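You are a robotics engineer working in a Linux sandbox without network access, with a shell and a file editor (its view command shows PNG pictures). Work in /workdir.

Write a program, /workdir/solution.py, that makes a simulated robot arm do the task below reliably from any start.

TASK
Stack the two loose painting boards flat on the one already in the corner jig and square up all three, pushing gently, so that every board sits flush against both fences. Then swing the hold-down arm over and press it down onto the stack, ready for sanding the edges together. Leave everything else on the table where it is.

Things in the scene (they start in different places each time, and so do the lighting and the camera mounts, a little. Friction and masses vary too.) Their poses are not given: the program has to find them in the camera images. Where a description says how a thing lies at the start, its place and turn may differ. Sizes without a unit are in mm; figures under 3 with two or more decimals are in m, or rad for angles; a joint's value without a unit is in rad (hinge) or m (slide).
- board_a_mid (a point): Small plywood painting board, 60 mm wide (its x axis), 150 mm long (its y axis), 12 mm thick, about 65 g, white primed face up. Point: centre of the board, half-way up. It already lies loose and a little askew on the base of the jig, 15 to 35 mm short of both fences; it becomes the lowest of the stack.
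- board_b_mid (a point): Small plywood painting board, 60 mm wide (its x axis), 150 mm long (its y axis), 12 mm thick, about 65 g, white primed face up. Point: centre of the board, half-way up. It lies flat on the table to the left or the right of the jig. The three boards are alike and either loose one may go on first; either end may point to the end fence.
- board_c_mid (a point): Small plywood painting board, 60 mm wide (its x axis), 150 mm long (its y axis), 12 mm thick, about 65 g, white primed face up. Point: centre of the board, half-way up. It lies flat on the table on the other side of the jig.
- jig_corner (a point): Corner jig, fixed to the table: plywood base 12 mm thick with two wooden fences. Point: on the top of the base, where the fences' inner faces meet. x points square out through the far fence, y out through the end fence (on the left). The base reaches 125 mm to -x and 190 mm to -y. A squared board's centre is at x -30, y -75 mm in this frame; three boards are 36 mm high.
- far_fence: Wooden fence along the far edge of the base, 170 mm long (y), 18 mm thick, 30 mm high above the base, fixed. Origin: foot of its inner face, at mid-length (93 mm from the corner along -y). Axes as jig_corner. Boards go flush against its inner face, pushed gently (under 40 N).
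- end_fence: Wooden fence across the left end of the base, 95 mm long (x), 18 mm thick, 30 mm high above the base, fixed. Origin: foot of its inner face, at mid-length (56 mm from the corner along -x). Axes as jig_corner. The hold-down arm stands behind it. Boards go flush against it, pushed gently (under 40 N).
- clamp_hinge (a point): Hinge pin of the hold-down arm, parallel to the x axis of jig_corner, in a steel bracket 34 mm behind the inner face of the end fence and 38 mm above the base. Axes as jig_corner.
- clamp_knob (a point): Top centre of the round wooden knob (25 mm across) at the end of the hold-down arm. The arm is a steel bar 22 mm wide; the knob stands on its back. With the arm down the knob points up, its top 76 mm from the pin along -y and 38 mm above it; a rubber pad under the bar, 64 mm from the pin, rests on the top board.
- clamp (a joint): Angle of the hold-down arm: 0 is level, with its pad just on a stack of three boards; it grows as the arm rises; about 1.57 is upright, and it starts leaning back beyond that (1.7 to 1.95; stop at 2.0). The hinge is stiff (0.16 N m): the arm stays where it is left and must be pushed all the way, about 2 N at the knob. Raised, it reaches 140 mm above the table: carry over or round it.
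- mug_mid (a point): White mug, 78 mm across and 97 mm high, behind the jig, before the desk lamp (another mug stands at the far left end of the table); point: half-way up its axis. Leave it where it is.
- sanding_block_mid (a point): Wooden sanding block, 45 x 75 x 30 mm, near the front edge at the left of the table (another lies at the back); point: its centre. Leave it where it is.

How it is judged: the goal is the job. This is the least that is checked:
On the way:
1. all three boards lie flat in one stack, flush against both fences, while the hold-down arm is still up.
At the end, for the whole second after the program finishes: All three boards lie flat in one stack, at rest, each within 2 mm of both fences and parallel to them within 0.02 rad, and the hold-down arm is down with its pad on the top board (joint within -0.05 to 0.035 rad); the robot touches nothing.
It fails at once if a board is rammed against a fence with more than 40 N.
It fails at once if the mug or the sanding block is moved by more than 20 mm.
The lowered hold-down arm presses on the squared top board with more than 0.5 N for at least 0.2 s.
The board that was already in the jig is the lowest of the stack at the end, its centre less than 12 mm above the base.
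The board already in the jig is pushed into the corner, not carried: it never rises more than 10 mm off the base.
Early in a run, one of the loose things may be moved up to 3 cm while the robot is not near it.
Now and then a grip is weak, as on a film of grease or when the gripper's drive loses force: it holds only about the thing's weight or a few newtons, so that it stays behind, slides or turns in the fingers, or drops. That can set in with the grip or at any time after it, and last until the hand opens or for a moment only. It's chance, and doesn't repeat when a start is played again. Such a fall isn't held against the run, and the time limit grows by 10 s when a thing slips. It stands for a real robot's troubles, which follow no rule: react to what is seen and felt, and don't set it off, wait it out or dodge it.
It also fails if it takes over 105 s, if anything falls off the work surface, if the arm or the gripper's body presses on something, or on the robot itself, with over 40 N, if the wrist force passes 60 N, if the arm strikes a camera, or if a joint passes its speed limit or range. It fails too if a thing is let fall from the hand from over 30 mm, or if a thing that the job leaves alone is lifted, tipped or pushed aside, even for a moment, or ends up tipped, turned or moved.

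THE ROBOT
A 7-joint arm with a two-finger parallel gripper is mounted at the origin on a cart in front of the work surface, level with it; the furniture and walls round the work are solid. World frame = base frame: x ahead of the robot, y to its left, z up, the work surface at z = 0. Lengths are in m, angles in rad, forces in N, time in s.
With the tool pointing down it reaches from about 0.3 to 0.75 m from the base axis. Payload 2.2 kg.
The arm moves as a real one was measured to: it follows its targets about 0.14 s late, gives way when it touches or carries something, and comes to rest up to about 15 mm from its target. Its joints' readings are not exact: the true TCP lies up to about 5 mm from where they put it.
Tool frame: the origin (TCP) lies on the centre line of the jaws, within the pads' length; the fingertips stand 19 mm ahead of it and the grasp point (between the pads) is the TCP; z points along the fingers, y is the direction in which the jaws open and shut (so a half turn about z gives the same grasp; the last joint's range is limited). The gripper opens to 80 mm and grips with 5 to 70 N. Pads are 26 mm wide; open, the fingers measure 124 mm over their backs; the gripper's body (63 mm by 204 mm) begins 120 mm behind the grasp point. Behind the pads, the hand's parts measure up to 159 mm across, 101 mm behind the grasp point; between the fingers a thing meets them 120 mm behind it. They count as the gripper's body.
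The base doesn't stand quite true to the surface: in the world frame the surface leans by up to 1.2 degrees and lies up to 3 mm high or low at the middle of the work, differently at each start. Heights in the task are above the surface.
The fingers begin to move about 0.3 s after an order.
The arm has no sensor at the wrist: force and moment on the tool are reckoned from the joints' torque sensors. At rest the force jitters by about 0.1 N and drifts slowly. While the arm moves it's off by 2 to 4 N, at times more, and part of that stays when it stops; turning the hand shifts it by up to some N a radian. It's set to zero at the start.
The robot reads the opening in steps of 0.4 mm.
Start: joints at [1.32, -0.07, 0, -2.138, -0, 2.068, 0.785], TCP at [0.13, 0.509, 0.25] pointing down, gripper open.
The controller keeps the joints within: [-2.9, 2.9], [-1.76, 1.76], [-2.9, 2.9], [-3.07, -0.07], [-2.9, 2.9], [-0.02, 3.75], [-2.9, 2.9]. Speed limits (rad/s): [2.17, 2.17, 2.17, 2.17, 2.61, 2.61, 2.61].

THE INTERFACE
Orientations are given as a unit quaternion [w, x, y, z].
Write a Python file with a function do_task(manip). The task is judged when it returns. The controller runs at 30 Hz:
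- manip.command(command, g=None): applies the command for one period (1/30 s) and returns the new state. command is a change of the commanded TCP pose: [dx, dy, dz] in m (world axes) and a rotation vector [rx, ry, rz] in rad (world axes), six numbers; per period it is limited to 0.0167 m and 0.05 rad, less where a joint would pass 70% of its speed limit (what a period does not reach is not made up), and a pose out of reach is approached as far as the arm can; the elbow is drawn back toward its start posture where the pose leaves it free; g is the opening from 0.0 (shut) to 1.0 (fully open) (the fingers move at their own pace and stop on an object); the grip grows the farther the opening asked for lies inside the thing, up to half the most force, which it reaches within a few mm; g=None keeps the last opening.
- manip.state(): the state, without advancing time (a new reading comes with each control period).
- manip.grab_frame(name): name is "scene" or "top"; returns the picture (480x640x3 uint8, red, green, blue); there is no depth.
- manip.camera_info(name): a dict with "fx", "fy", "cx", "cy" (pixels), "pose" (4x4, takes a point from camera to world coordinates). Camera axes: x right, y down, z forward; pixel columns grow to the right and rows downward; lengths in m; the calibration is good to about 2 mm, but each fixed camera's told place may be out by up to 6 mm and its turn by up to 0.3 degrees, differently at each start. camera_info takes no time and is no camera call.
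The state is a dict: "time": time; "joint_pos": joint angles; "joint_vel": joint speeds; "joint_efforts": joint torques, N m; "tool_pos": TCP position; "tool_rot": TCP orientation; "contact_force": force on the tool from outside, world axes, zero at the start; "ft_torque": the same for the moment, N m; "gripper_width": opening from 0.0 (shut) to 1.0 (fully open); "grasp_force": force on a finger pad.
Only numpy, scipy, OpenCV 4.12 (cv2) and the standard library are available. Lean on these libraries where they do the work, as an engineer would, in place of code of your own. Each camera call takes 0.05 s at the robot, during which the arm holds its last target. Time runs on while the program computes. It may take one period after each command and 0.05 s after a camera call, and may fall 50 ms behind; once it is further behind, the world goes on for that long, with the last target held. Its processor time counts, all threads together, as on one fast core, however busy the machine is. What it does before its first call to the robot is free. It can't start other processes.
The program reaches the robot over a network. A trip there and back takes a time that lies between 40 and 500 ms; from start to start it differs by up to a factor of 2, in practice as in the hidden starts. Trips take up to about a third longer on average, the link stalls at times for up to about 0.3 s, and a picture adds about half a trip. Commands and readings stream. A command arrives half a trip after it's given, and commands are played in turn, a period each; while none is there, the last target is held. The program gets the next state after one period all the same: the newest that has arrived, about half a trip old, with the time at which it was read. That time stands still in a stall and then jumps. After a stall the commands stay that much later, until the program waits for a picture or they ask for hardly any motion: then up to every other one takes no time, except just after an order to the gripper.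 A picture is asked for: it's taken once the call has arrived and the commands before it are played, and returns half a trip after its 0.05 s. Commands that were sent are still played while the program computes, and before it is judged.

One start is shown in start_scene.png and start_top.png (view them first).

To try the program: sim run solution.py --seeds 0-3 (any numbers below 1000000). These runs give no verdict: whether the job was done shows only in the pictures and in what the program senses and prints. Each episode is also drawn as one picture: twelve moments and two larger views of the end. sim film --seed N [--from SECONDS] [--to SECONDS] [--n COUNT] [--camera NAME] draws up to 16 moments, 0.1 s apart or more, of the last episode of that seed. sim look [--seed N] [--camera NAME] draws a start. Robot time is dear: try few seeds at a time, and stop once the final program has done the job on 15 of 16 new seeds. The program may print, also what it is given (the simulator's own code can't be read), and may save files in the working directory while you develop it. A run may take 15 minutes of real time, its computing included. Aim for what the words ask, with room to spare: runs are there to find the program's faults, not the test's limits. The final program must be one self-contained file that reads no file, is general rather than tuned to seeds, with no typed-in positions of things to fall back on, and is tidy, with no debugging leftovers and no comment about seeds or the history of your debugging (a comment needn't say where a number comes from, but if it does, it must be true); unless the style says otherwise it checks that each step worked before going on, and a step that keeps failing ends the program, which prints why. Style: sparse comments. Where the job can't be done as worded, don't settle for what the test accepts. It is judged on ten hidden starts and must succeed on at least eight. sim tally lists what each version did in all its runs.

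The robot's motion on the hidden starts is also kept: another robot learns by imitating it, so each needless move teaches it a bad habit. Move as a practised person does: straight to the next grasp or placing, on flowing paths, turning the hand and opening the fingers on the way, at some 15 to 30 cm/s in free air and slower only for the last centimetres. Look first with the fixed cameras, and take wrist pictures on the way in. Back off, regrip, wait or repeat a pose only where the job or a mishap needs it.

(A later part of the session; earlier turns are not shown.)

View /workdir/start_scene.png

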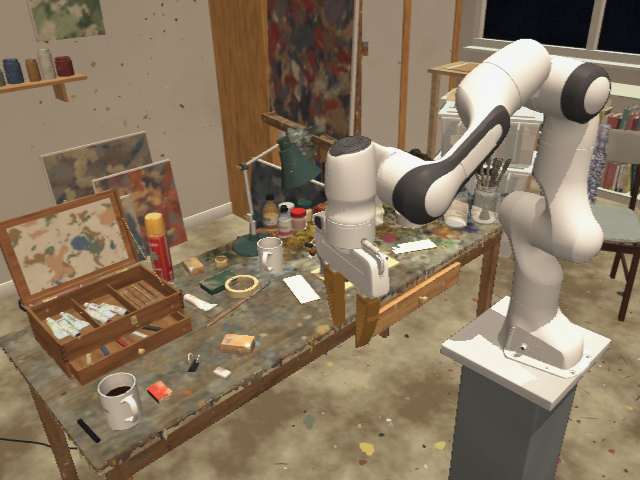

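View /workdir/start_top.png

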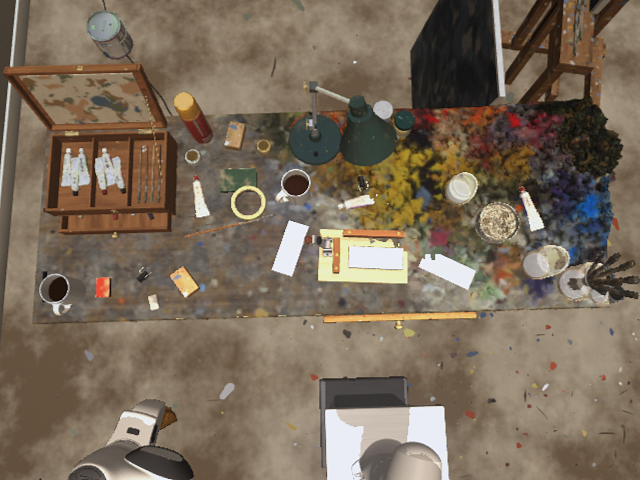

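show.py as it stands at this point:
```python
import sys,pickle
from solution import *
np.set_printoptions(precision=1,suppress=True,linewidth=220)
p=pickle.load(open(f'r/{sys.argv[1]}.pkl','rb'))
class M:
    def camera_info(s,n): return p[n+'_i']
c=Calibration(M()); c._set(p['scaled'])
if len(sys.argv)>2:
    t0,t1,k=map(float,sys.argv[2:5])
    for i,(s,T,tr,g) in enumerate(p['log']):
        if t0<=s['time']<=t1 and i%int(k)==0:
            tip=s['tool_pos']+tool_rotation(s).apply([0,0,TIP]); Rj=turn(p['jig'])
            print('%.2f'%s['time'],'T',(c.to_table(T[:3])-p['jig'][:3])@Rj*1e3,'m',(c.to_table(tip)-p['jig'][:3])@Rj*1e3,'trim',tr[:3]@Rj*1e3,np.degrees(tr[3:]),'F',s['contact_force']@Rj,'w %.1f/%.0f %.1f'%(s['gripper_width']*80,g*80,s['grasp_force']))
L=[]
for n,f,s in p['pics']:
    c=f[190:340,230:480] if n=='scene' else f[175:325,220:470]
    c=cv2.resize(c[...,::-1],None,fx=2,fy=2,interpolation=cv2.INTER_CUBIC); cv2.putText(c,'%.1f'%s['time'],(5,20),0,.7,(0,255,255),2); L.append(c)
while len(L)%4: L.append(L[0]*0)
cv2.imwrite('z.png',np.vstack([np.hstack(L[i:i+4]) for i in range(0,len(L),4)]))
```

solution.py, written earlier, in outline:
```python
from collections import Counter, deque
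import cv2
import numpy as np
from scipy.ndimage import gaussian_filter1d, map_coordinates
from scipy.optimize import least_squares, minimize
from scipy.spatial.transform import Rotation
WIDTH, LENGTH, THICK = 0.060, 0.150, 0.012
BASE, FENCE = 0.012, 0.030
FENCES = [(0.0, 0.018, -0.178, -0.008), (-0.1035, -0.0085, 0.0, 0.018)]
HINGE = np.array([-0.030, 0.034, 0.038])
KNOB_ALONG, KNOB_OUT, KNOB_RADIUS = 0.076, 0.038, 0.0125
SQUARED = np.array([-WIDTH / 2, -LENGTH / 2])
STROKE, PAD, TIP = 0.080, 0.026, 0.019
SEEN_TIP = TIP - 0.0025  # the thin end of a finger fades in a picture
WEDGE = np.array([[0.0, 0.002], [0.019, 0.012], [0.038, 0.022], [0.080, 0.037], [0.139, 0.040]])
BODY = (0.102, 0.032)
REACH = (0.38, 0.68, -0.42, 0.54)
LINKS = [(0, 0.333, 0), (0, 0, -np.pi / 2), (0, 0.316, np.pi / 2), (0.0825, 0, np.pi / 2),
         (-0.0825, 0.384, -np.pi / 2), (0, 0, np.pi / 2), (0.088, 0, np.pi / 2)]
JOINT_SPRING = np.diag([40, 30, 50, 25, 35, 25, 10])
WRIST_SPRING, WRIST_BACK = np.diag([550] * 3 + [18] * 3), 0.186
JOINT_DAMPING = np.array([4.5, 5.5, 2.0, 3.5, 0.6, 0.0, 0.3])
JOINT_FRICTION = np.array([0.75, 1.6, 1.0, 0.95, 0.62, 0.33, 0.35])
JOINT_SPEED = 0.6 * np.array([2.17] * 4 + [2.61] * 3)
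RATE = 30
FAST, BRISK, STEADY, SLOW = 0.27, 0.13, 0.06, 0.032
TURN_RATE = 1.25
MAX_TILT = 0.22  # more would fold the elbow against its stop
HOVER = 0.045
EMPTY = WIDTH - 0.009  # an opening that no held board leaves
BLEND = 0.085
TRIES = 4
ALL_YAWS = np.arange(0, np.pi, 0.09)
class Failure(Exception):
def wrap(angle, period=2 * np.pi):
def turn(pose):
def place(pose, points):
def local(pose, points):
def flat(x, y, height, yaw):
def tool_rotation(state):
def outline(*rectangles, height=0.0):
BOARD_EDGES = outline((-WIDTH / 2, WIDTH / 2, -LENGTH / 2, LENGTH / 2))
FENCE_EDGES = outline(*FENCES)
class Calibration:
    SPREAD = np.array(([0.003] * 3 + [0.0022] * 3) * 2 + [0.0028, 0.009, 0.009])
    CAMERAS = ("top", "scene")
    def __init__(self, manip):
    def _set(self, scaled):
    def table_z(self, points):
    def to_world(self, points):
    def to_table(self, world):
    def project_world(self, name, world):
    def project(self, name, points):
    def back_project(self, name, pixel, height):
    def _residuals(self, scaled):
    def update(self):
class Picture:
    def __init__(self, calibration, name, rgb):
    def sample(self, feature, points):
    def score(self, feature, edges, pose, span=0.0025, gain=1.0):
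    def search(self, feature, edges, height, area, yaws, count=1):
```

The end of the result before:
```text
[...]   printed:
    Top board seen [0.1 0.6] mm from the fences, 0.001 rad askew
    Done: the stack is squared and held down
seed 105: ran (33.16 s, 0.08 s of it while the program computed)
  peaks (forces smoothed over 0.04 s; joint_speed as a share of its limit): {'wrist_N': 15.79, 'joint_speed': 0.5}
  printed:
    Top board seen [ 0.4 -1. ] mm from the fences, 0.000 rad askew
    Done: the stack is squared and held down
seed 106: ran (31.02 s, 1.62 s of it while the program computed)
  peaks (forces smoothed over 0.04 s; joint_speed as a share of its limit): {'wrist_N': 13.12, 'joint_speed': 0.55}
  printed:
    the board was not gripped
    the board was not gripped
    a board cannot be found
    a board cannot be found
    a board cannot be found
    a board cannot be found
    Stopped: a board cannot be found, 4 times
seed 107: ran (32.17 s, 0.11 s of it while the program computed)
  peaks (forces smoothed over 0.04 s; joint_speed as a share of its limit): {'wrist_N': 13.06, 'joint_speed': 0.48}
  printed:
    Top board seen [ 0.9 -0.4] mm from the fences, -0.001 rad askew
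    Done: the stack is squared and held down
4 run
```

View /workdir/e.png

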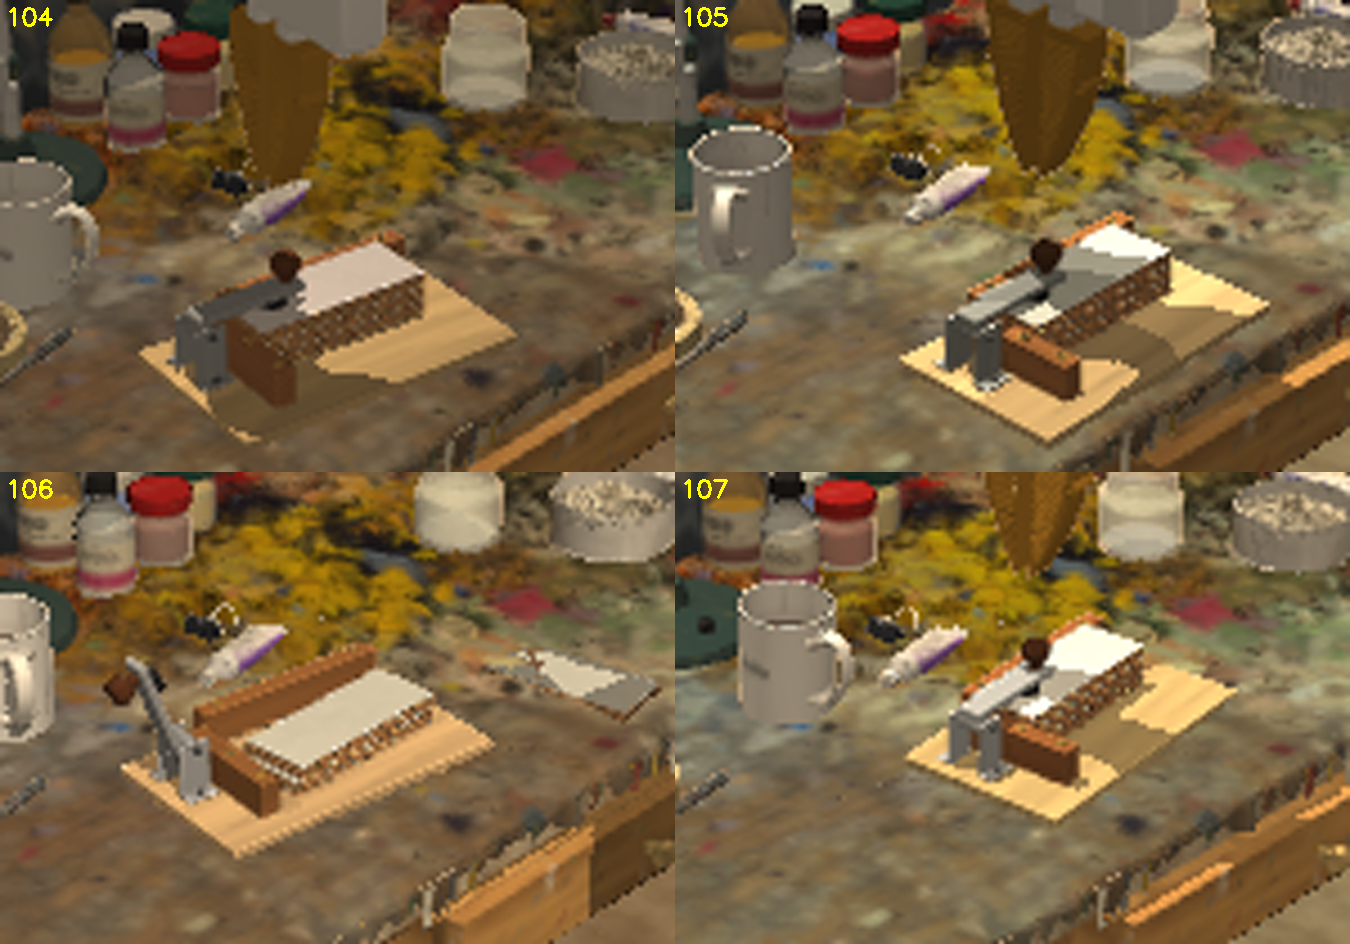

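```bash
cd /workdir && cp pics/$(ls -t pics | grep _106 | head -1) f106.png; cat solution_debug_v11.py wrap.txt > dev.py; sim run dev.py --seeds 106 | tee out.txt; python3 show.py $(grep ' key ' out.txt | awk '{print $3}')
```

View /workdir/f106.png

```text
seed 106: ran (32.44 s, 1.62 s of it while the program computed)
  peaks (forces smoothed over 0.04 s; joint_speed as a share of its limit): {'wrist_N': 14.11, 'joint_speed': 0.54}
  printed:
    0.5 found [0.499 0.429 0.012 1.106 0.    0.   ] 0.98655015 [0.99]
    0.5 found [ 0.468 -0.122  0.012  1.716  0.     0.   ] 0.64698434 [0.65]
    3.1 hover [-0.0001 -0.      0.     -0.0005  0.      0.    ] 0.96484905
    4.2 touch True [-0.0008  0.0022  0.0153]
    5.1 first [-0.0567 -0.0917  0.012   0.1461  0.      0.    ] [-0.0566 -0.0916  0.012   0.1415  0.      0.    ] 0.98202515
    5.3 grip 0.0496 0.1614951049850788 [ 0.0002 -0.0027  0.0004]
    6.3 the board was not gripped
    8.8 candidate [ 0.504  0.407  0.012  1.107 -0.018 -0.002] 0.9808954
    8.8 candidate [ 0.559  0.094  0.02   0.017 -0.027  0.016] 0.9637337
    8.8 candidate [ 0.465 -0.122  0.01   1.703  0.122  0.257] 0.35603204
    8.8 candidate [ 0.557  0.166  0.021  3.141  0.016 -0.002] 0.4093955
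    11.3 hover [-0.0003  0.0004  0.      0.0025  0.      0.    ] 0.94871897
    12.5 touch True [-0.0025 -0.0014  0.0018]
    13.2 first [-0.0566 -0.0916  0.012   0.1415  0.      0.    ] [-0.0566 -0.0916  0.012   0.142   0.      0.    ] 0.98451406
    13.4 grip 0.0571 34.99947130680084 [0.0002 0.0002 0.0016]
    16.3 down [-0.0008 -0.0063 -0.0027] 0.0571 35.00872582197189
    16.7 next [ 0.0355  0.016   0.     -0.016   0.      0.    ] 0.50729585
    16.8 laid [ 0.     -0.0014 -0.0027] [-1.1 -1.4  0.3] 0.0 0.0018
    19.1 hover [ 0.0341  0.0185  0.     -0.0157  0.      0.    ] 0.5828731
    19.1 stack [-0.0566 -0.0916  0.024   0.142   0.      0.    ] [-0.0612 -0.0904  0.024   0.1437  0.      0.    ] 0.9420285
    20.5 touch True [0.002  0.0004 0.0042]
    21.4 grip 0.048 0.0 [-0.0004  0.      0.0024]
    22.4 the board was not gripped
    24.6 candidate [ 0.557  0.093  0.032  0.028 -0.029  0.012] 0.9732311
    24.6 candidate [ 0.465 -0.118  0.015  1.66   0.425 -0.246] 0.43707478
    24.6 candidate [ 0.556  0.166  0.035  3.113  0.056 -0.037] 0.45870537
    24.6 candidate [ 0.719  0.482  0.019  1.674  0.062 -0.1  ] 0.41481835
    24.6 a board cannot be found
    26.1 candidate [ 0.557  0.093  0.032  0.028 -0.03   0.013] 0.97354543
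    26.1 candidate [ 0.465 -0.117  0.016  1.702  0.537 -0.064] 0.46703285
    26.1 candidate [ 0.557  0.166  0.035  3.111  0.054 -0.034] 0.46300876
    26.1 candidate [ 0.719  0.482  0.019  1.68   0.053 -0.103] 0.41772097
    26.1 a board cannot be found
    27.6 candidate [ 0.557  0.093  0.032  0.028 -0.031  0.012] 0.97378707
    27.6 candidate [ 0.467 -0.118  0.013  1.72   0.392 -0.063] 0.41353673
    27.6 candidate [ 0.557  0.166  0.035  3.109  0.053 -0.034] 0.456481
    27.6 candidate [ 0.719  0.482  0.019  1.672  0.071 -0.1  ] 0.4154138
    27.6 a board cannot be found
    29.3 candidate [ 0.557  0.093  0.032  0.028 -0.031  0.012] 0.9737184
    29.3 candidate [ 0.465 -0.117  0.016  1.697  0.511 -0.095] 0.45761764
    29.3 candidate [ 0.557  0.166  0.035  3.109  0.057 -0.035] 0.45869416
    29.3 candidate [ 0.717  0.482  0.023  1.654  0.195 -0.119] 0.41129383
    29.3 a board cannot be found
    Traceback (most recent call last):
      File "/workdir/dev.py", line 831, in do_task
        try: j.run()
             ~~~~~^^
      File "/workdir/dev.py", line 497, in run
        raise Failure(f"{trouble}, {TRIES} times")
    program.Failure: a board cannot be found, 4 times
    
    29.3 END [2, 4, 1]
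    31.1 FINAL 0 0.99 [-29.  -19.2] 0.152
    31.1 key 0.3163
seed 106 drawn, picture: /workdir/pics/film_56_106.png
1 run
```

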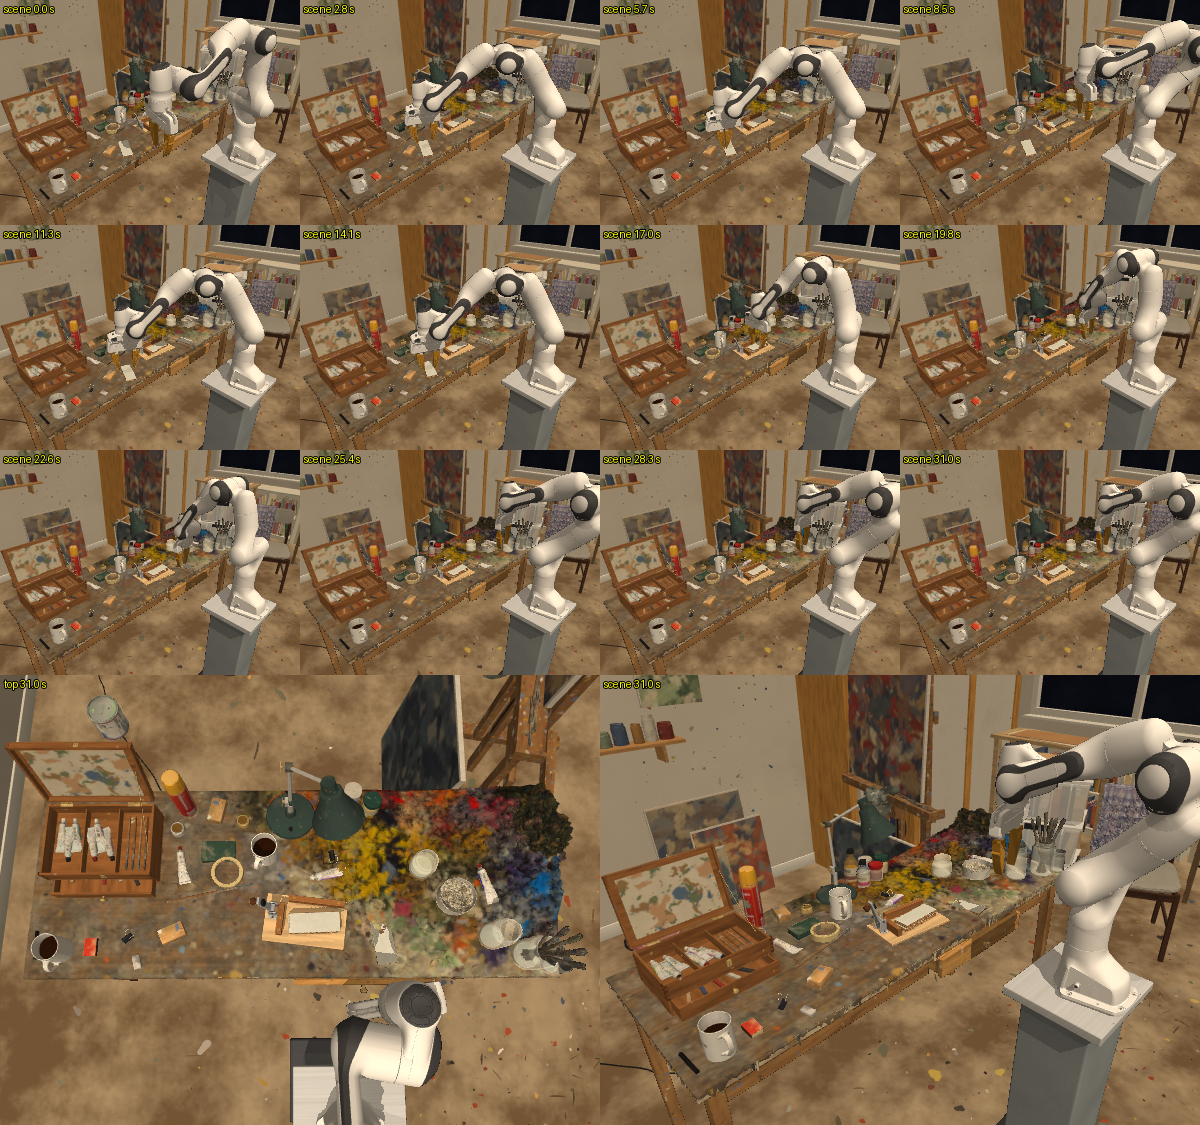

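```bash
cd /workdir && python3 - <<'E'
import pickle,cv2
from solution import *
p=pickle.load(open('r/0.3163.pkl','rb'))
class M:
    def camera_info(s,n): return p[n+'_i']
c=Calibration(M()); print((p['scaled']*c.SPREAD).round(4)); c._set(p['scaled'])
for name,pt in (('R',(.48,-.12,.012)),('L',(.5,.42,.012))):
  L=[]
  for n,f,s in p['pics'][:12]:
    u,v=c.project(n,np.array(pt)).round().astype(int)
    im=cv2.resize(f[v-40:v+40,u-40:u+40,::-1],None,fx=4.5,fy=4.5,interpolation=cv2.INTER_CUBIC); cv2.putText(im,'%s %.1f'%(n,s['time']),(5,20),0,.7,(0,255,255),2); L.append(im)
  cv2.imwrite(f'z{name}.png',np.vstack([np.hstack(L[i:i+4]) for i in range(0,12,4)]))
E
```

View /workdir/zR.png

View /workdir/zL.png

```text
[-0.001   0.0015  0.0002  0.0011  0.0007  0.0003 -0.0015 -0.0021 -0.0028
  0.0021  0.0026 -0.0018  0.0001  0.0001 -0.0003]
```

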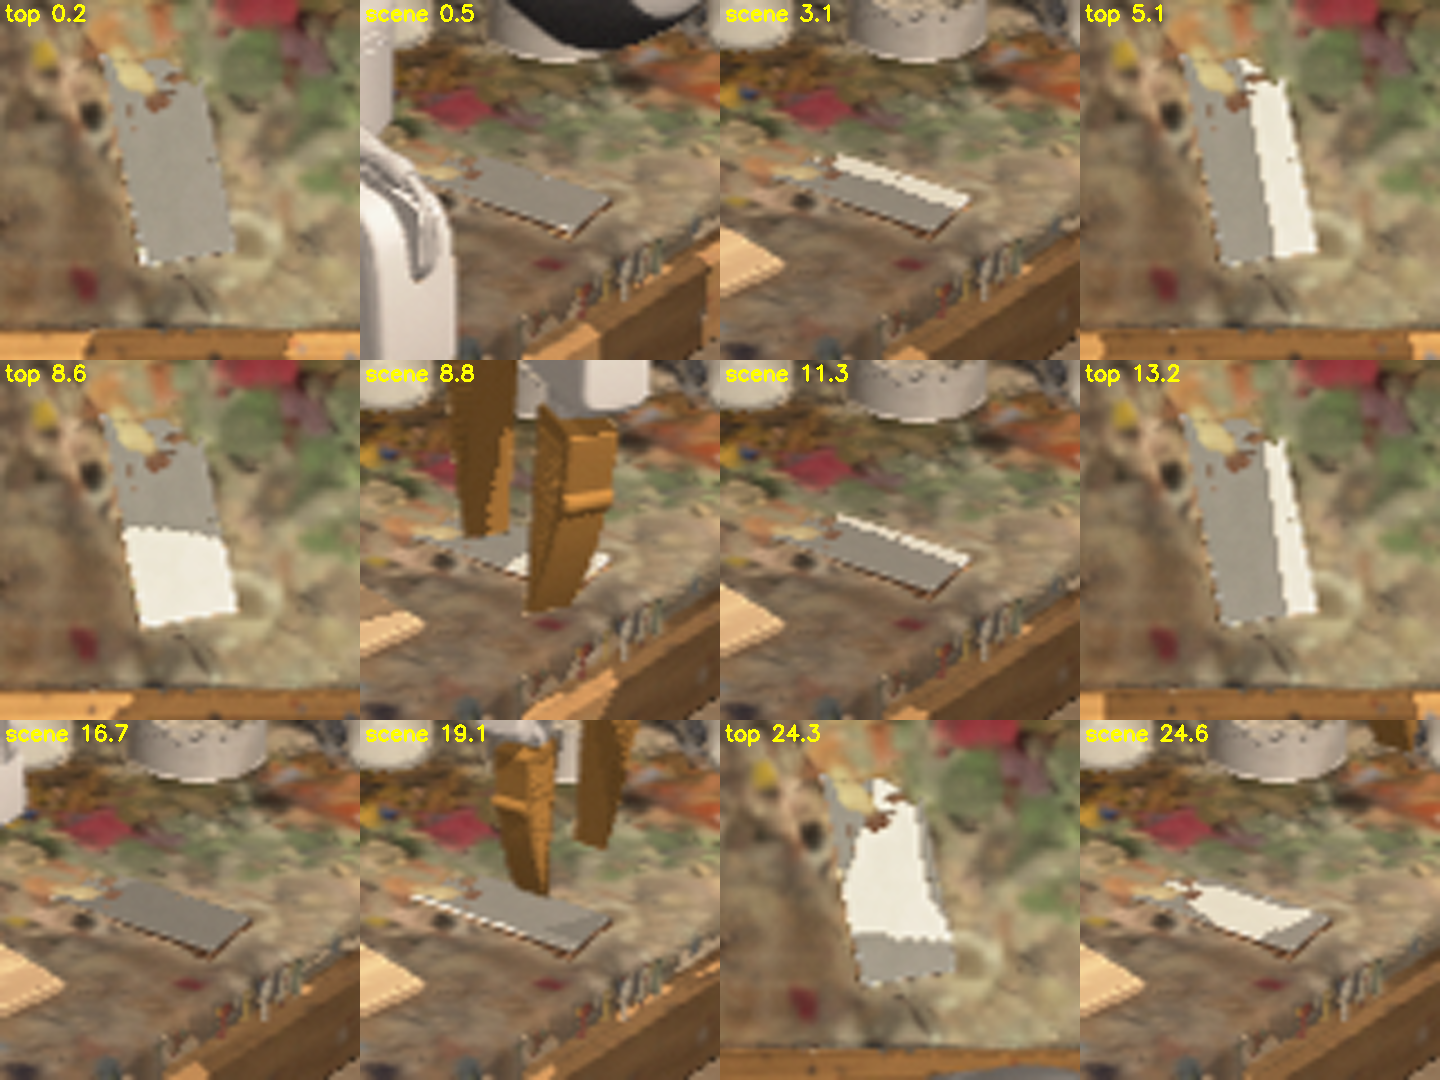

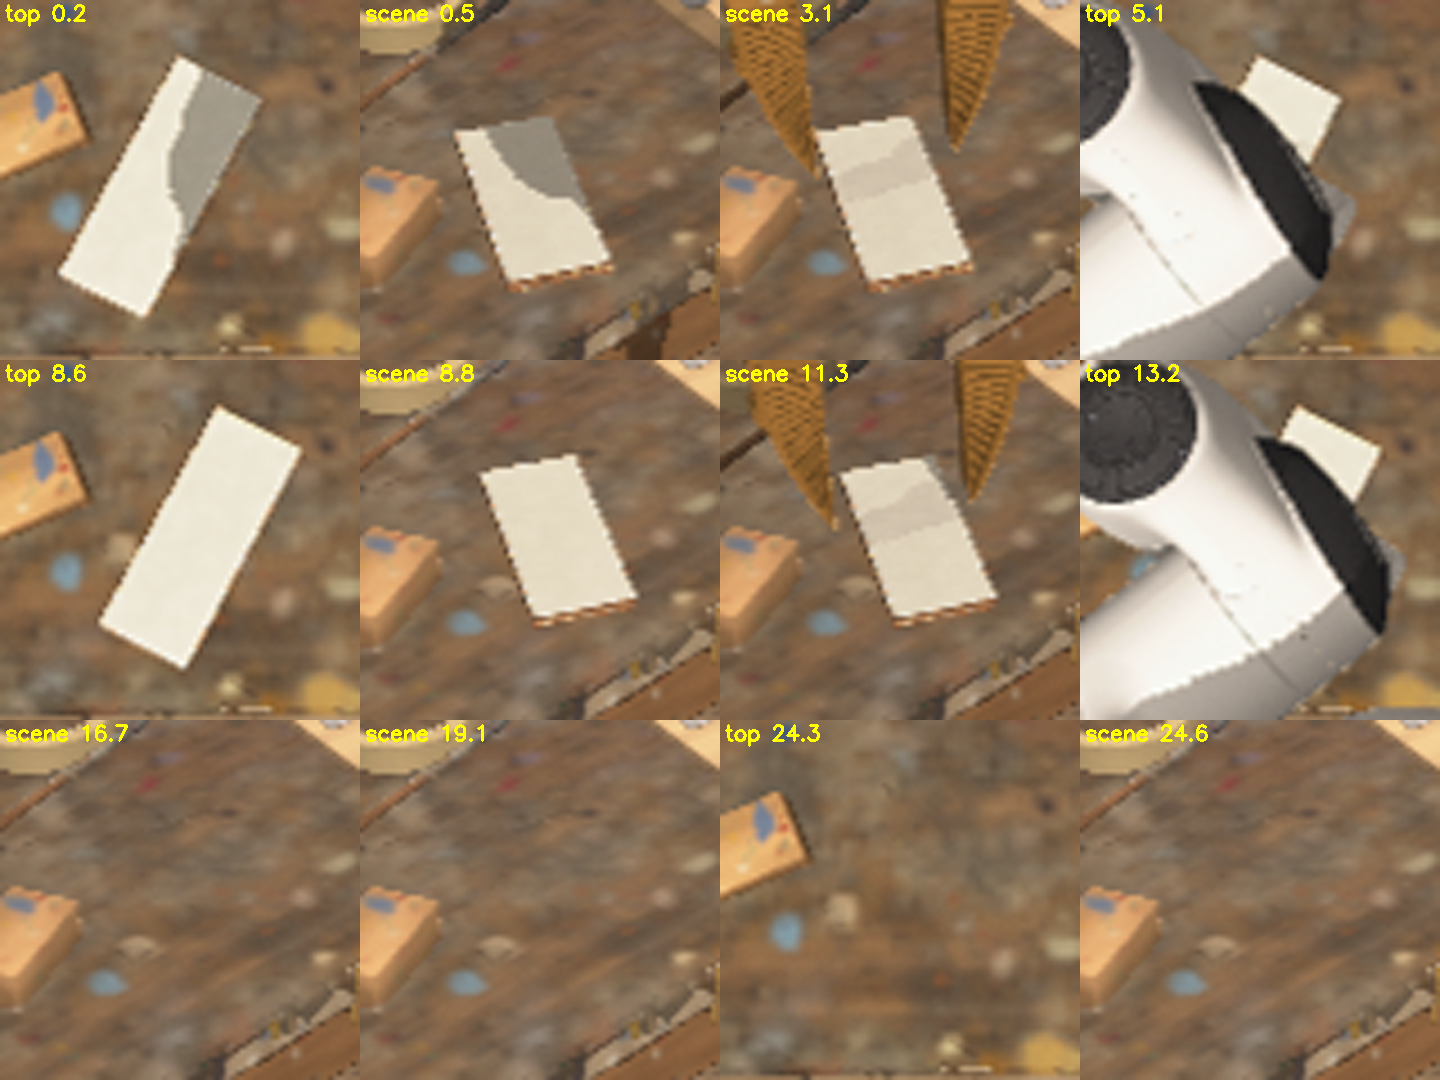

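```bash
cd /workdir && cat > rep.py <<'E'
import pickle,cv2,sys
from solution import *
np.set_printoptions(precision=4,suppress=True,linewidth=200)
p=pickle.load(open('r/0.3163.pkl','rb'))
class M:
    def camera_info(s,n): return p[n+'_i']
print(p['top_i']['pose'][:3,3],p['scene_i']['pose'][:3,3])
c=Calibration(M())
P=[Picture(c,n,f) for n,f,s in p['pics']]; S=[s for *_,s in p['pics']]
def ov(i,pose,extra=()):
    n,f,s=p['pics'][i]; u,v=c.project(n,pose[:3]).round().astype(int)
    im=cv2.resize(f[v-40:v+40,u-40:u+40,::-1],None,fx=6,fy=6,interpolation=cv2.INTER_CUBIC)
    for q in c.project(n,place(pose,BOARD_EDGES[0])): cv2.circle(im,tuple(((q-(u-40,v-40)+.5)*6).astype(int).tolist()),1,(255,0,0),-1)
    for q in extra: cv2.circle(im,tuple(((q-(u-40,v-40)+.5)*6).astype(int).tolist()),3,(0,0,255),-1)
    return im
L=[]
for g in (flat(.499,.429,THICK,1.106),flat(.468,-.122,THICK,1.716),flat(.559,.094,2*THICK,.017)):
    b,s=P[0].find_board(g,.01,.06); print('top',b,s); L.append(ov(0,b))
    for i in (1,2):
        q,s=P[i].find_board(b,.028,0.); print(' scene',i,q-b,s); L.append(ov(i,q))
for i in (1,2,6,9):
    r=P[i].fingertips(S[i]); print(i,r and (r[0],r[1]-c.project_world('scene',r[0])))
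cv2.imwrite('z.png',np.vstack([np.hstack(L[i:i+3]) for i in range(0,9,3)]))
E
python3 rep.py; python3 show.py 0.3163 3.0 5.4 3; python3 rep.py >/dev/null
```

View /workdir/z.png

```text
[0.3163 0.1227 1.3825] [-0.4833  1.1503  0.9243]
top [0.4986 0.4293 0.012  1.1057 0.     0.    ] 0.9865693
 scene 1 [ 0.0102  0.0003  0.     -0.001   0.      0.    ] 0.93462276
 scene 2 [0.0102 0.0001 0.     0.0019 0.     0.    ] 0.96084315
top [ 0.468  -0.1221  0.012   1.7166  0.      0.    ] 0.6467077
 scene 1 [ 0.0226  0.0092  0.     -0.0377  0.      0.    ] 0.45203596
 scene 2 [ 0.0232  0.0092  0.     -0.0354  0.      0.    ] 0.5428747
top [0.558  0.0926 0.024  0.0193 0.     0.    ] 0.9820684
 scene 1 [ 0.0221  0.0002  0.     -0.1562  0.      0.    ] 0.19103862
 scene 2 [ 0.0088  0.0022  0.     -0.0166  0.      0.    ] 0.9220317
1 (array([0.1309, 0.5086, 0.2335]), array([-2.3333, -2.    ]))
2 (array([0.5029, 0.4304, 0.0398]), array([-2.3333, -3.    ]))
6 (array([0.509 , 0.4122, 0.0355]), array([-2.3333, -2.3333]))
9 (array([ 0.464 , -0.1195,  0.0464]), array([-1.6667, -3.3333]))
3.23 T [-154.3  233.5   33.3] m [-152.3  234.1   25.4] trim [ 0.6  1.1 -0.9] [ 0.4 -0.1 -0. ] F [-0.5 -2.7  1.3] w 80.1/80 0.0
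3.33 T [-154.8  233.5   29.9] m [-152.3  234.1   25.4] trim [-0.   1.9 -1.8] [ 0.5 -0.2 -0.2] F [-0.6 -2.9  1.4] w 80.1/80 0.0
3.42 T [-155.7  233.5   22.2] m [-152.3  234.1   25.4] trim [-1.1  2.6 -2.5] [ 0.7 -0.2 -0.2] F [-0.6 -3.   1.4] w 80.1/80 0.0
3.44 T [-156.3  233.5   14. ] m [-152.3  234.2   25.4] trim [-1.2  2.9 -2.8] [ 0.8 -0.1 -0. ] F [-0.5 -3.1  1.4] w 80.1/80 0.0
3.44 T [-156.4  233.5    7.6] m [-152.3  234.2   25.4] trim [-0.4  3.2 -2.6] [ 0.8 -0.1  0.2] F [-0.5 -3.1  1.4] w 80.1/80 0.0
3.73 T [-156.4  233.5    1.6] m [-154.3  236.1   23.4] trim [ 0.1  3.3 -2.4] [ 0.8 -0.1  0.3] F [-0.9 -2.   1.6] w 80.1/80 0.0
3.83 T [-156.4  233.5   -3.9] m [-155.   235.9   22.5] trim [ 0.3  3.1 -2.3] [ 0.7 -0.1  0.3] F [-0.8 -2.2  1.2] w 80.1/80 0.0
3.93 T [-156.4  233.5   -8.1] m [-155.6  235.9   20.4] trim [ 0.6  2.8 -2.1] [ 0.6 -0.2  0.3] F [-1.5 -1.7  1.2] w 80.1/80 0.0
4.03 T [-156.4  233.5  -11.5] m [-156.6  235.8   15.3] trim [ 0.9  2.4 -2.2] [ 0.5 -0.2  0.3] F [-0.6 -2.5  0.8] w 80.1/80 0.0
4.12 T [-156.4  233.5  -14.7] m [-157.3  235.8    9.5] trim [ 1.2  2.2 -2.8] [ 0.4 -0.2  0.2] F [-1.5 -1.5  1.5] w 80.1/80 0.0
4.23 T [-156.4  233.5  -17.9] m [-157.5  235.7    1.4] trim [ 1.6  2.  -3.3] [ 0.4 -0.2  0.2] F [-3.1 -4.1  7.6] w 80.1/80 3.0
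4.33 T [-156.4  233.5  -16.7] m [-157.3  235.5    0.4] trim [-2.2 -3.7  2.9] [-0.1 -0.   0.1] F [-5.7 -6.  11.5] w 80.1/0 4.5
4.43 T [-156.4  233.5   -6.7] m [-157.3  235.6    0.3] trim [-4.1 -8.3  6.8] [-0.6 -0.2 -0. ] F [-4.9 -5.9 11.7] w 80.1/0 4.5
4.53 T [-156.4  233.5    2.6] m [-157.4  235.5    0.2] trim [-4.4 -8.5  7.2] [-0.7 -0.2 -0. ] F [-4.6 -5.6 12.2] w 80.1/0 4.5
5.12 T [-156.4  233.5    3.4] m [-157.1  233.1    1.8] trim [-2.5 -4.5  3.7] [-0.2 -0.   0.1] F [-1.  -1.4  0.7] w 63.4/0 0.0
5.22 T [-156.4  233.5    3.4] m [-157.   233.     1.8] trim [-1.4 -2.8  1.8] [-0.1 -0.1  0.2] F [-1.2 -1.   1.1] w 52.7/0 0.2
5.33 T [-156.4  233.5    3.4] m [-157.   233.     1.8] trim [-1.2 -2.4  1.5] [-0.  -0.1  0.2] F [-1.6 -0.8  1. ] w 42.0/80 0.1
```

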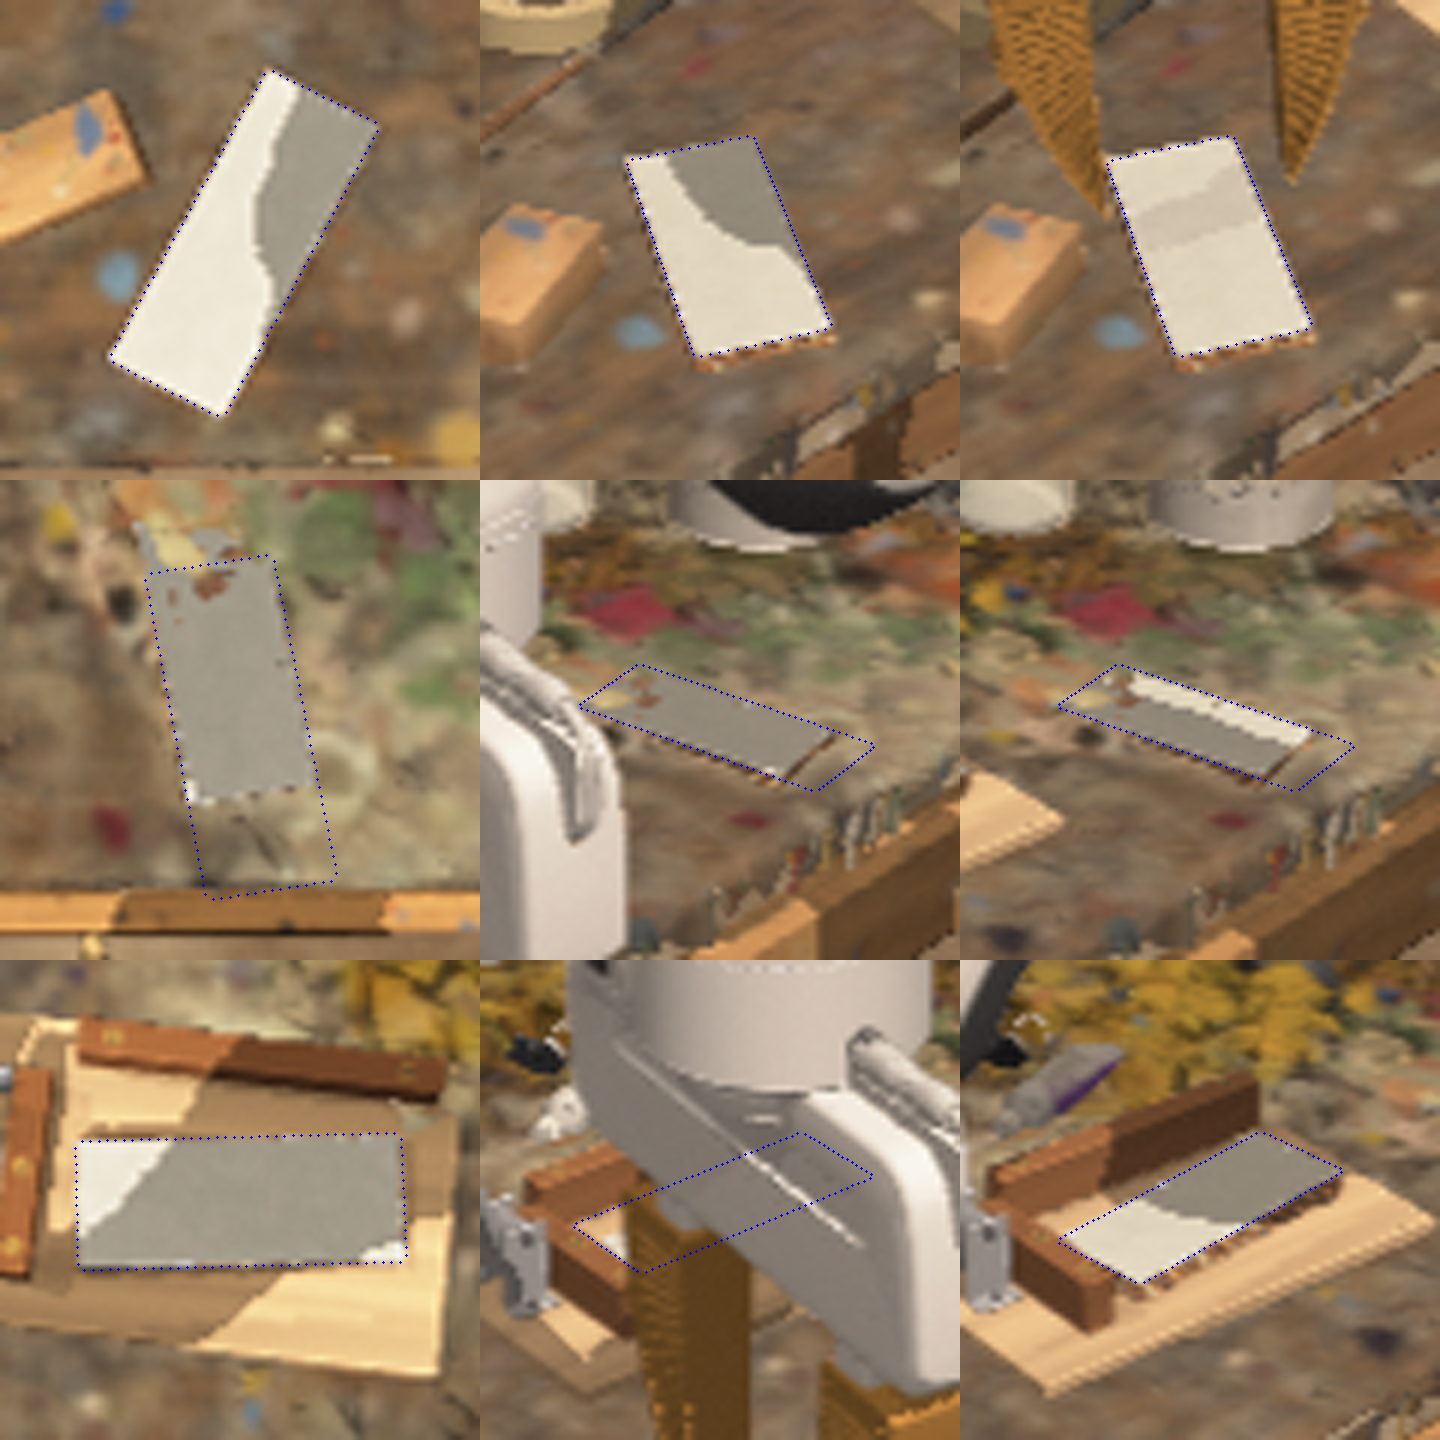

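```bash
cd /workdir && sim film --seed 106 --from 4.0 --to 4.4 --n 2 --camera scene; sim film --seed 106 --from 12.2 --to 12.6 --n 2 --camera scene; python3 show.py 0.3163 11.2 13.4 3; ls -t pics | head -3;  python3 -c "
import cv2,glob
for f in glob.glob('pics/part*106*'): print(f,cv2.imread(f).shape)"
```

```text
picture: /workdir/pics/part_1_106.png
picture: /workdir/pics/part_2_106.png
11.38 T [-147.7  210.5   31.1] m [-143.7  216.6   21.2] trim [ 2.2  2.2 -1. ] [ 0.1 -0.1 -0.3] F [-1.  -2.4  1.2] w 80.1/80 0.0
11.48 T [-147.7  210.5   29.1] m [-143.7  216.7   21.2] trim [ 3.   2.6 -2. ] [ 0.2 -0.3 -0.2] F [-0.8 -2.6  1. ] w 80.1/80 0.0
11.57 T [-147.8  210.6   22.9] m [-143.6  216.7   21.4] trim [ 2.6  1.6 -2.1] [ 0.3 -0.4  0.2] F [-0.6 -2.4  0.8] w 80.1/80 0.0
11.67 T [-147.8  210.7   15.1] m [-143.3  217.1   21.6] trim [ 1.8  0.3 -2.5] [ 0.2 -0.5  0.4] F [-0.3 -2.4  0.6] w 80.1/80 0.0
11.77 T [-147.8  210.7    8.5] m [-142.8  217.3   20.9] trim [ 0.9 -0.9 -2.4] [ 0.2 -0.6  0.5] F [-0.7 -2.5  1.1] w 80.1/80 0.0
11.88 T [-147.8  210.7    2.6] m [-143.7  216.2   17.4] trim [ 0.2 -1.9 -2.3] [ 0.2 -0.6  0.5] F [-0.3 -1.4  2. ] w 80.1/80 0.0
11.98 T [-147.8  210.7   -3. ] m [-145.7  213.7   11.9] trim [-0.1 -2.3 -2.2] [ 0.1 -0.6  0.6] F [-1.  -1.3  1. ] w 80.1/80 0.0
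12.07 T [-147.8  210.7   -7.4] m [-147.5  211.7    6.6] trim [-0.1 -2.4 -2. ] [ 0.1 -0.6  0.7] F [-1.1 -2.5  1.7] w 80.1/80 0.0
12.16 T [-147.8  210.7  -10.8] m [-148.7  210.4    1.7] trim [ 0.1 -2.3 -1.8] [ 0.1 -0.6  0.8] F [-1.  -1.9  2.5] w 80.1/80 0.0
12.28 T [-147.8  210.7  -14. ] m [-149.7  209.4   -4.6] trim [ 0.2 -2.2 -1.7] [ 0.1 -0.6  0.8] F [-1.5 -2.6  0.4] w 80.1/80 0.0
12.38 T [-147.8  210.7  -17.2] m [-150.1  209.    -9.2] trim [ 0.8 -1.7 -1.8] [ 0.  -0.6  0.9] F [-1.1 -1.2  0.8] w 80.1/80 0.0
12.48 T [-147.8  210.7  -20.4] m [-150.2  209.   -11.6] trim [ 1.3 -1.3 -1.8] [ 0.  -0.6  0.9] F [-1.6 -1.2  3.8] w 80.1/80 2.2
12.58 T [-147.8  210.7  -21.3] m [-150.1  209.   -11.7] trim [-1.8 -4.5  2.6] [-0.2 -0.3  1. ] F [-2.1 -1.5  5.2] w 80.1/0 2.5
12.68 T [-147.8  210.7  -14.7] m [-150.1  209.   -11.7] trim [-6.5 -9.   7.7] [-0.3 -0.   1. ] F [-2.2 -1.7  5.6] w 80.1/0 2.5
12.78 T [-147.8  210.7   -9.8] m [-150.1  209.   -11.8] trim [-6.5 -9.1  8. ] [-0.3  0.   1. ] F [-2.  -1.4  6.9] w 80.1/0 3.2
13.22 T [-147.8  210.7   -9.7] m [-149.9  209.2  -10.1] trim [-3.3 -6.   4.3] [-0.2 -0.2  1. ] F [-0.3 -0.8  0.6] w 67.0/0 0.0
13.31 T [-147.8  210.7   -9.7] m [-150.   209.2  -10.1] trim [-2.6 -5.3  3.4] [-0.2 -0.2  1. ] F [-0.1 -1.   1. ] w 57.9/0 13.3
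part_2_106.png
part_1_106.png
film_56_106.png
pics/part_1_106.png (450, 1200, 3)
pics/part_2_106.png (450, 1200, 3)
```

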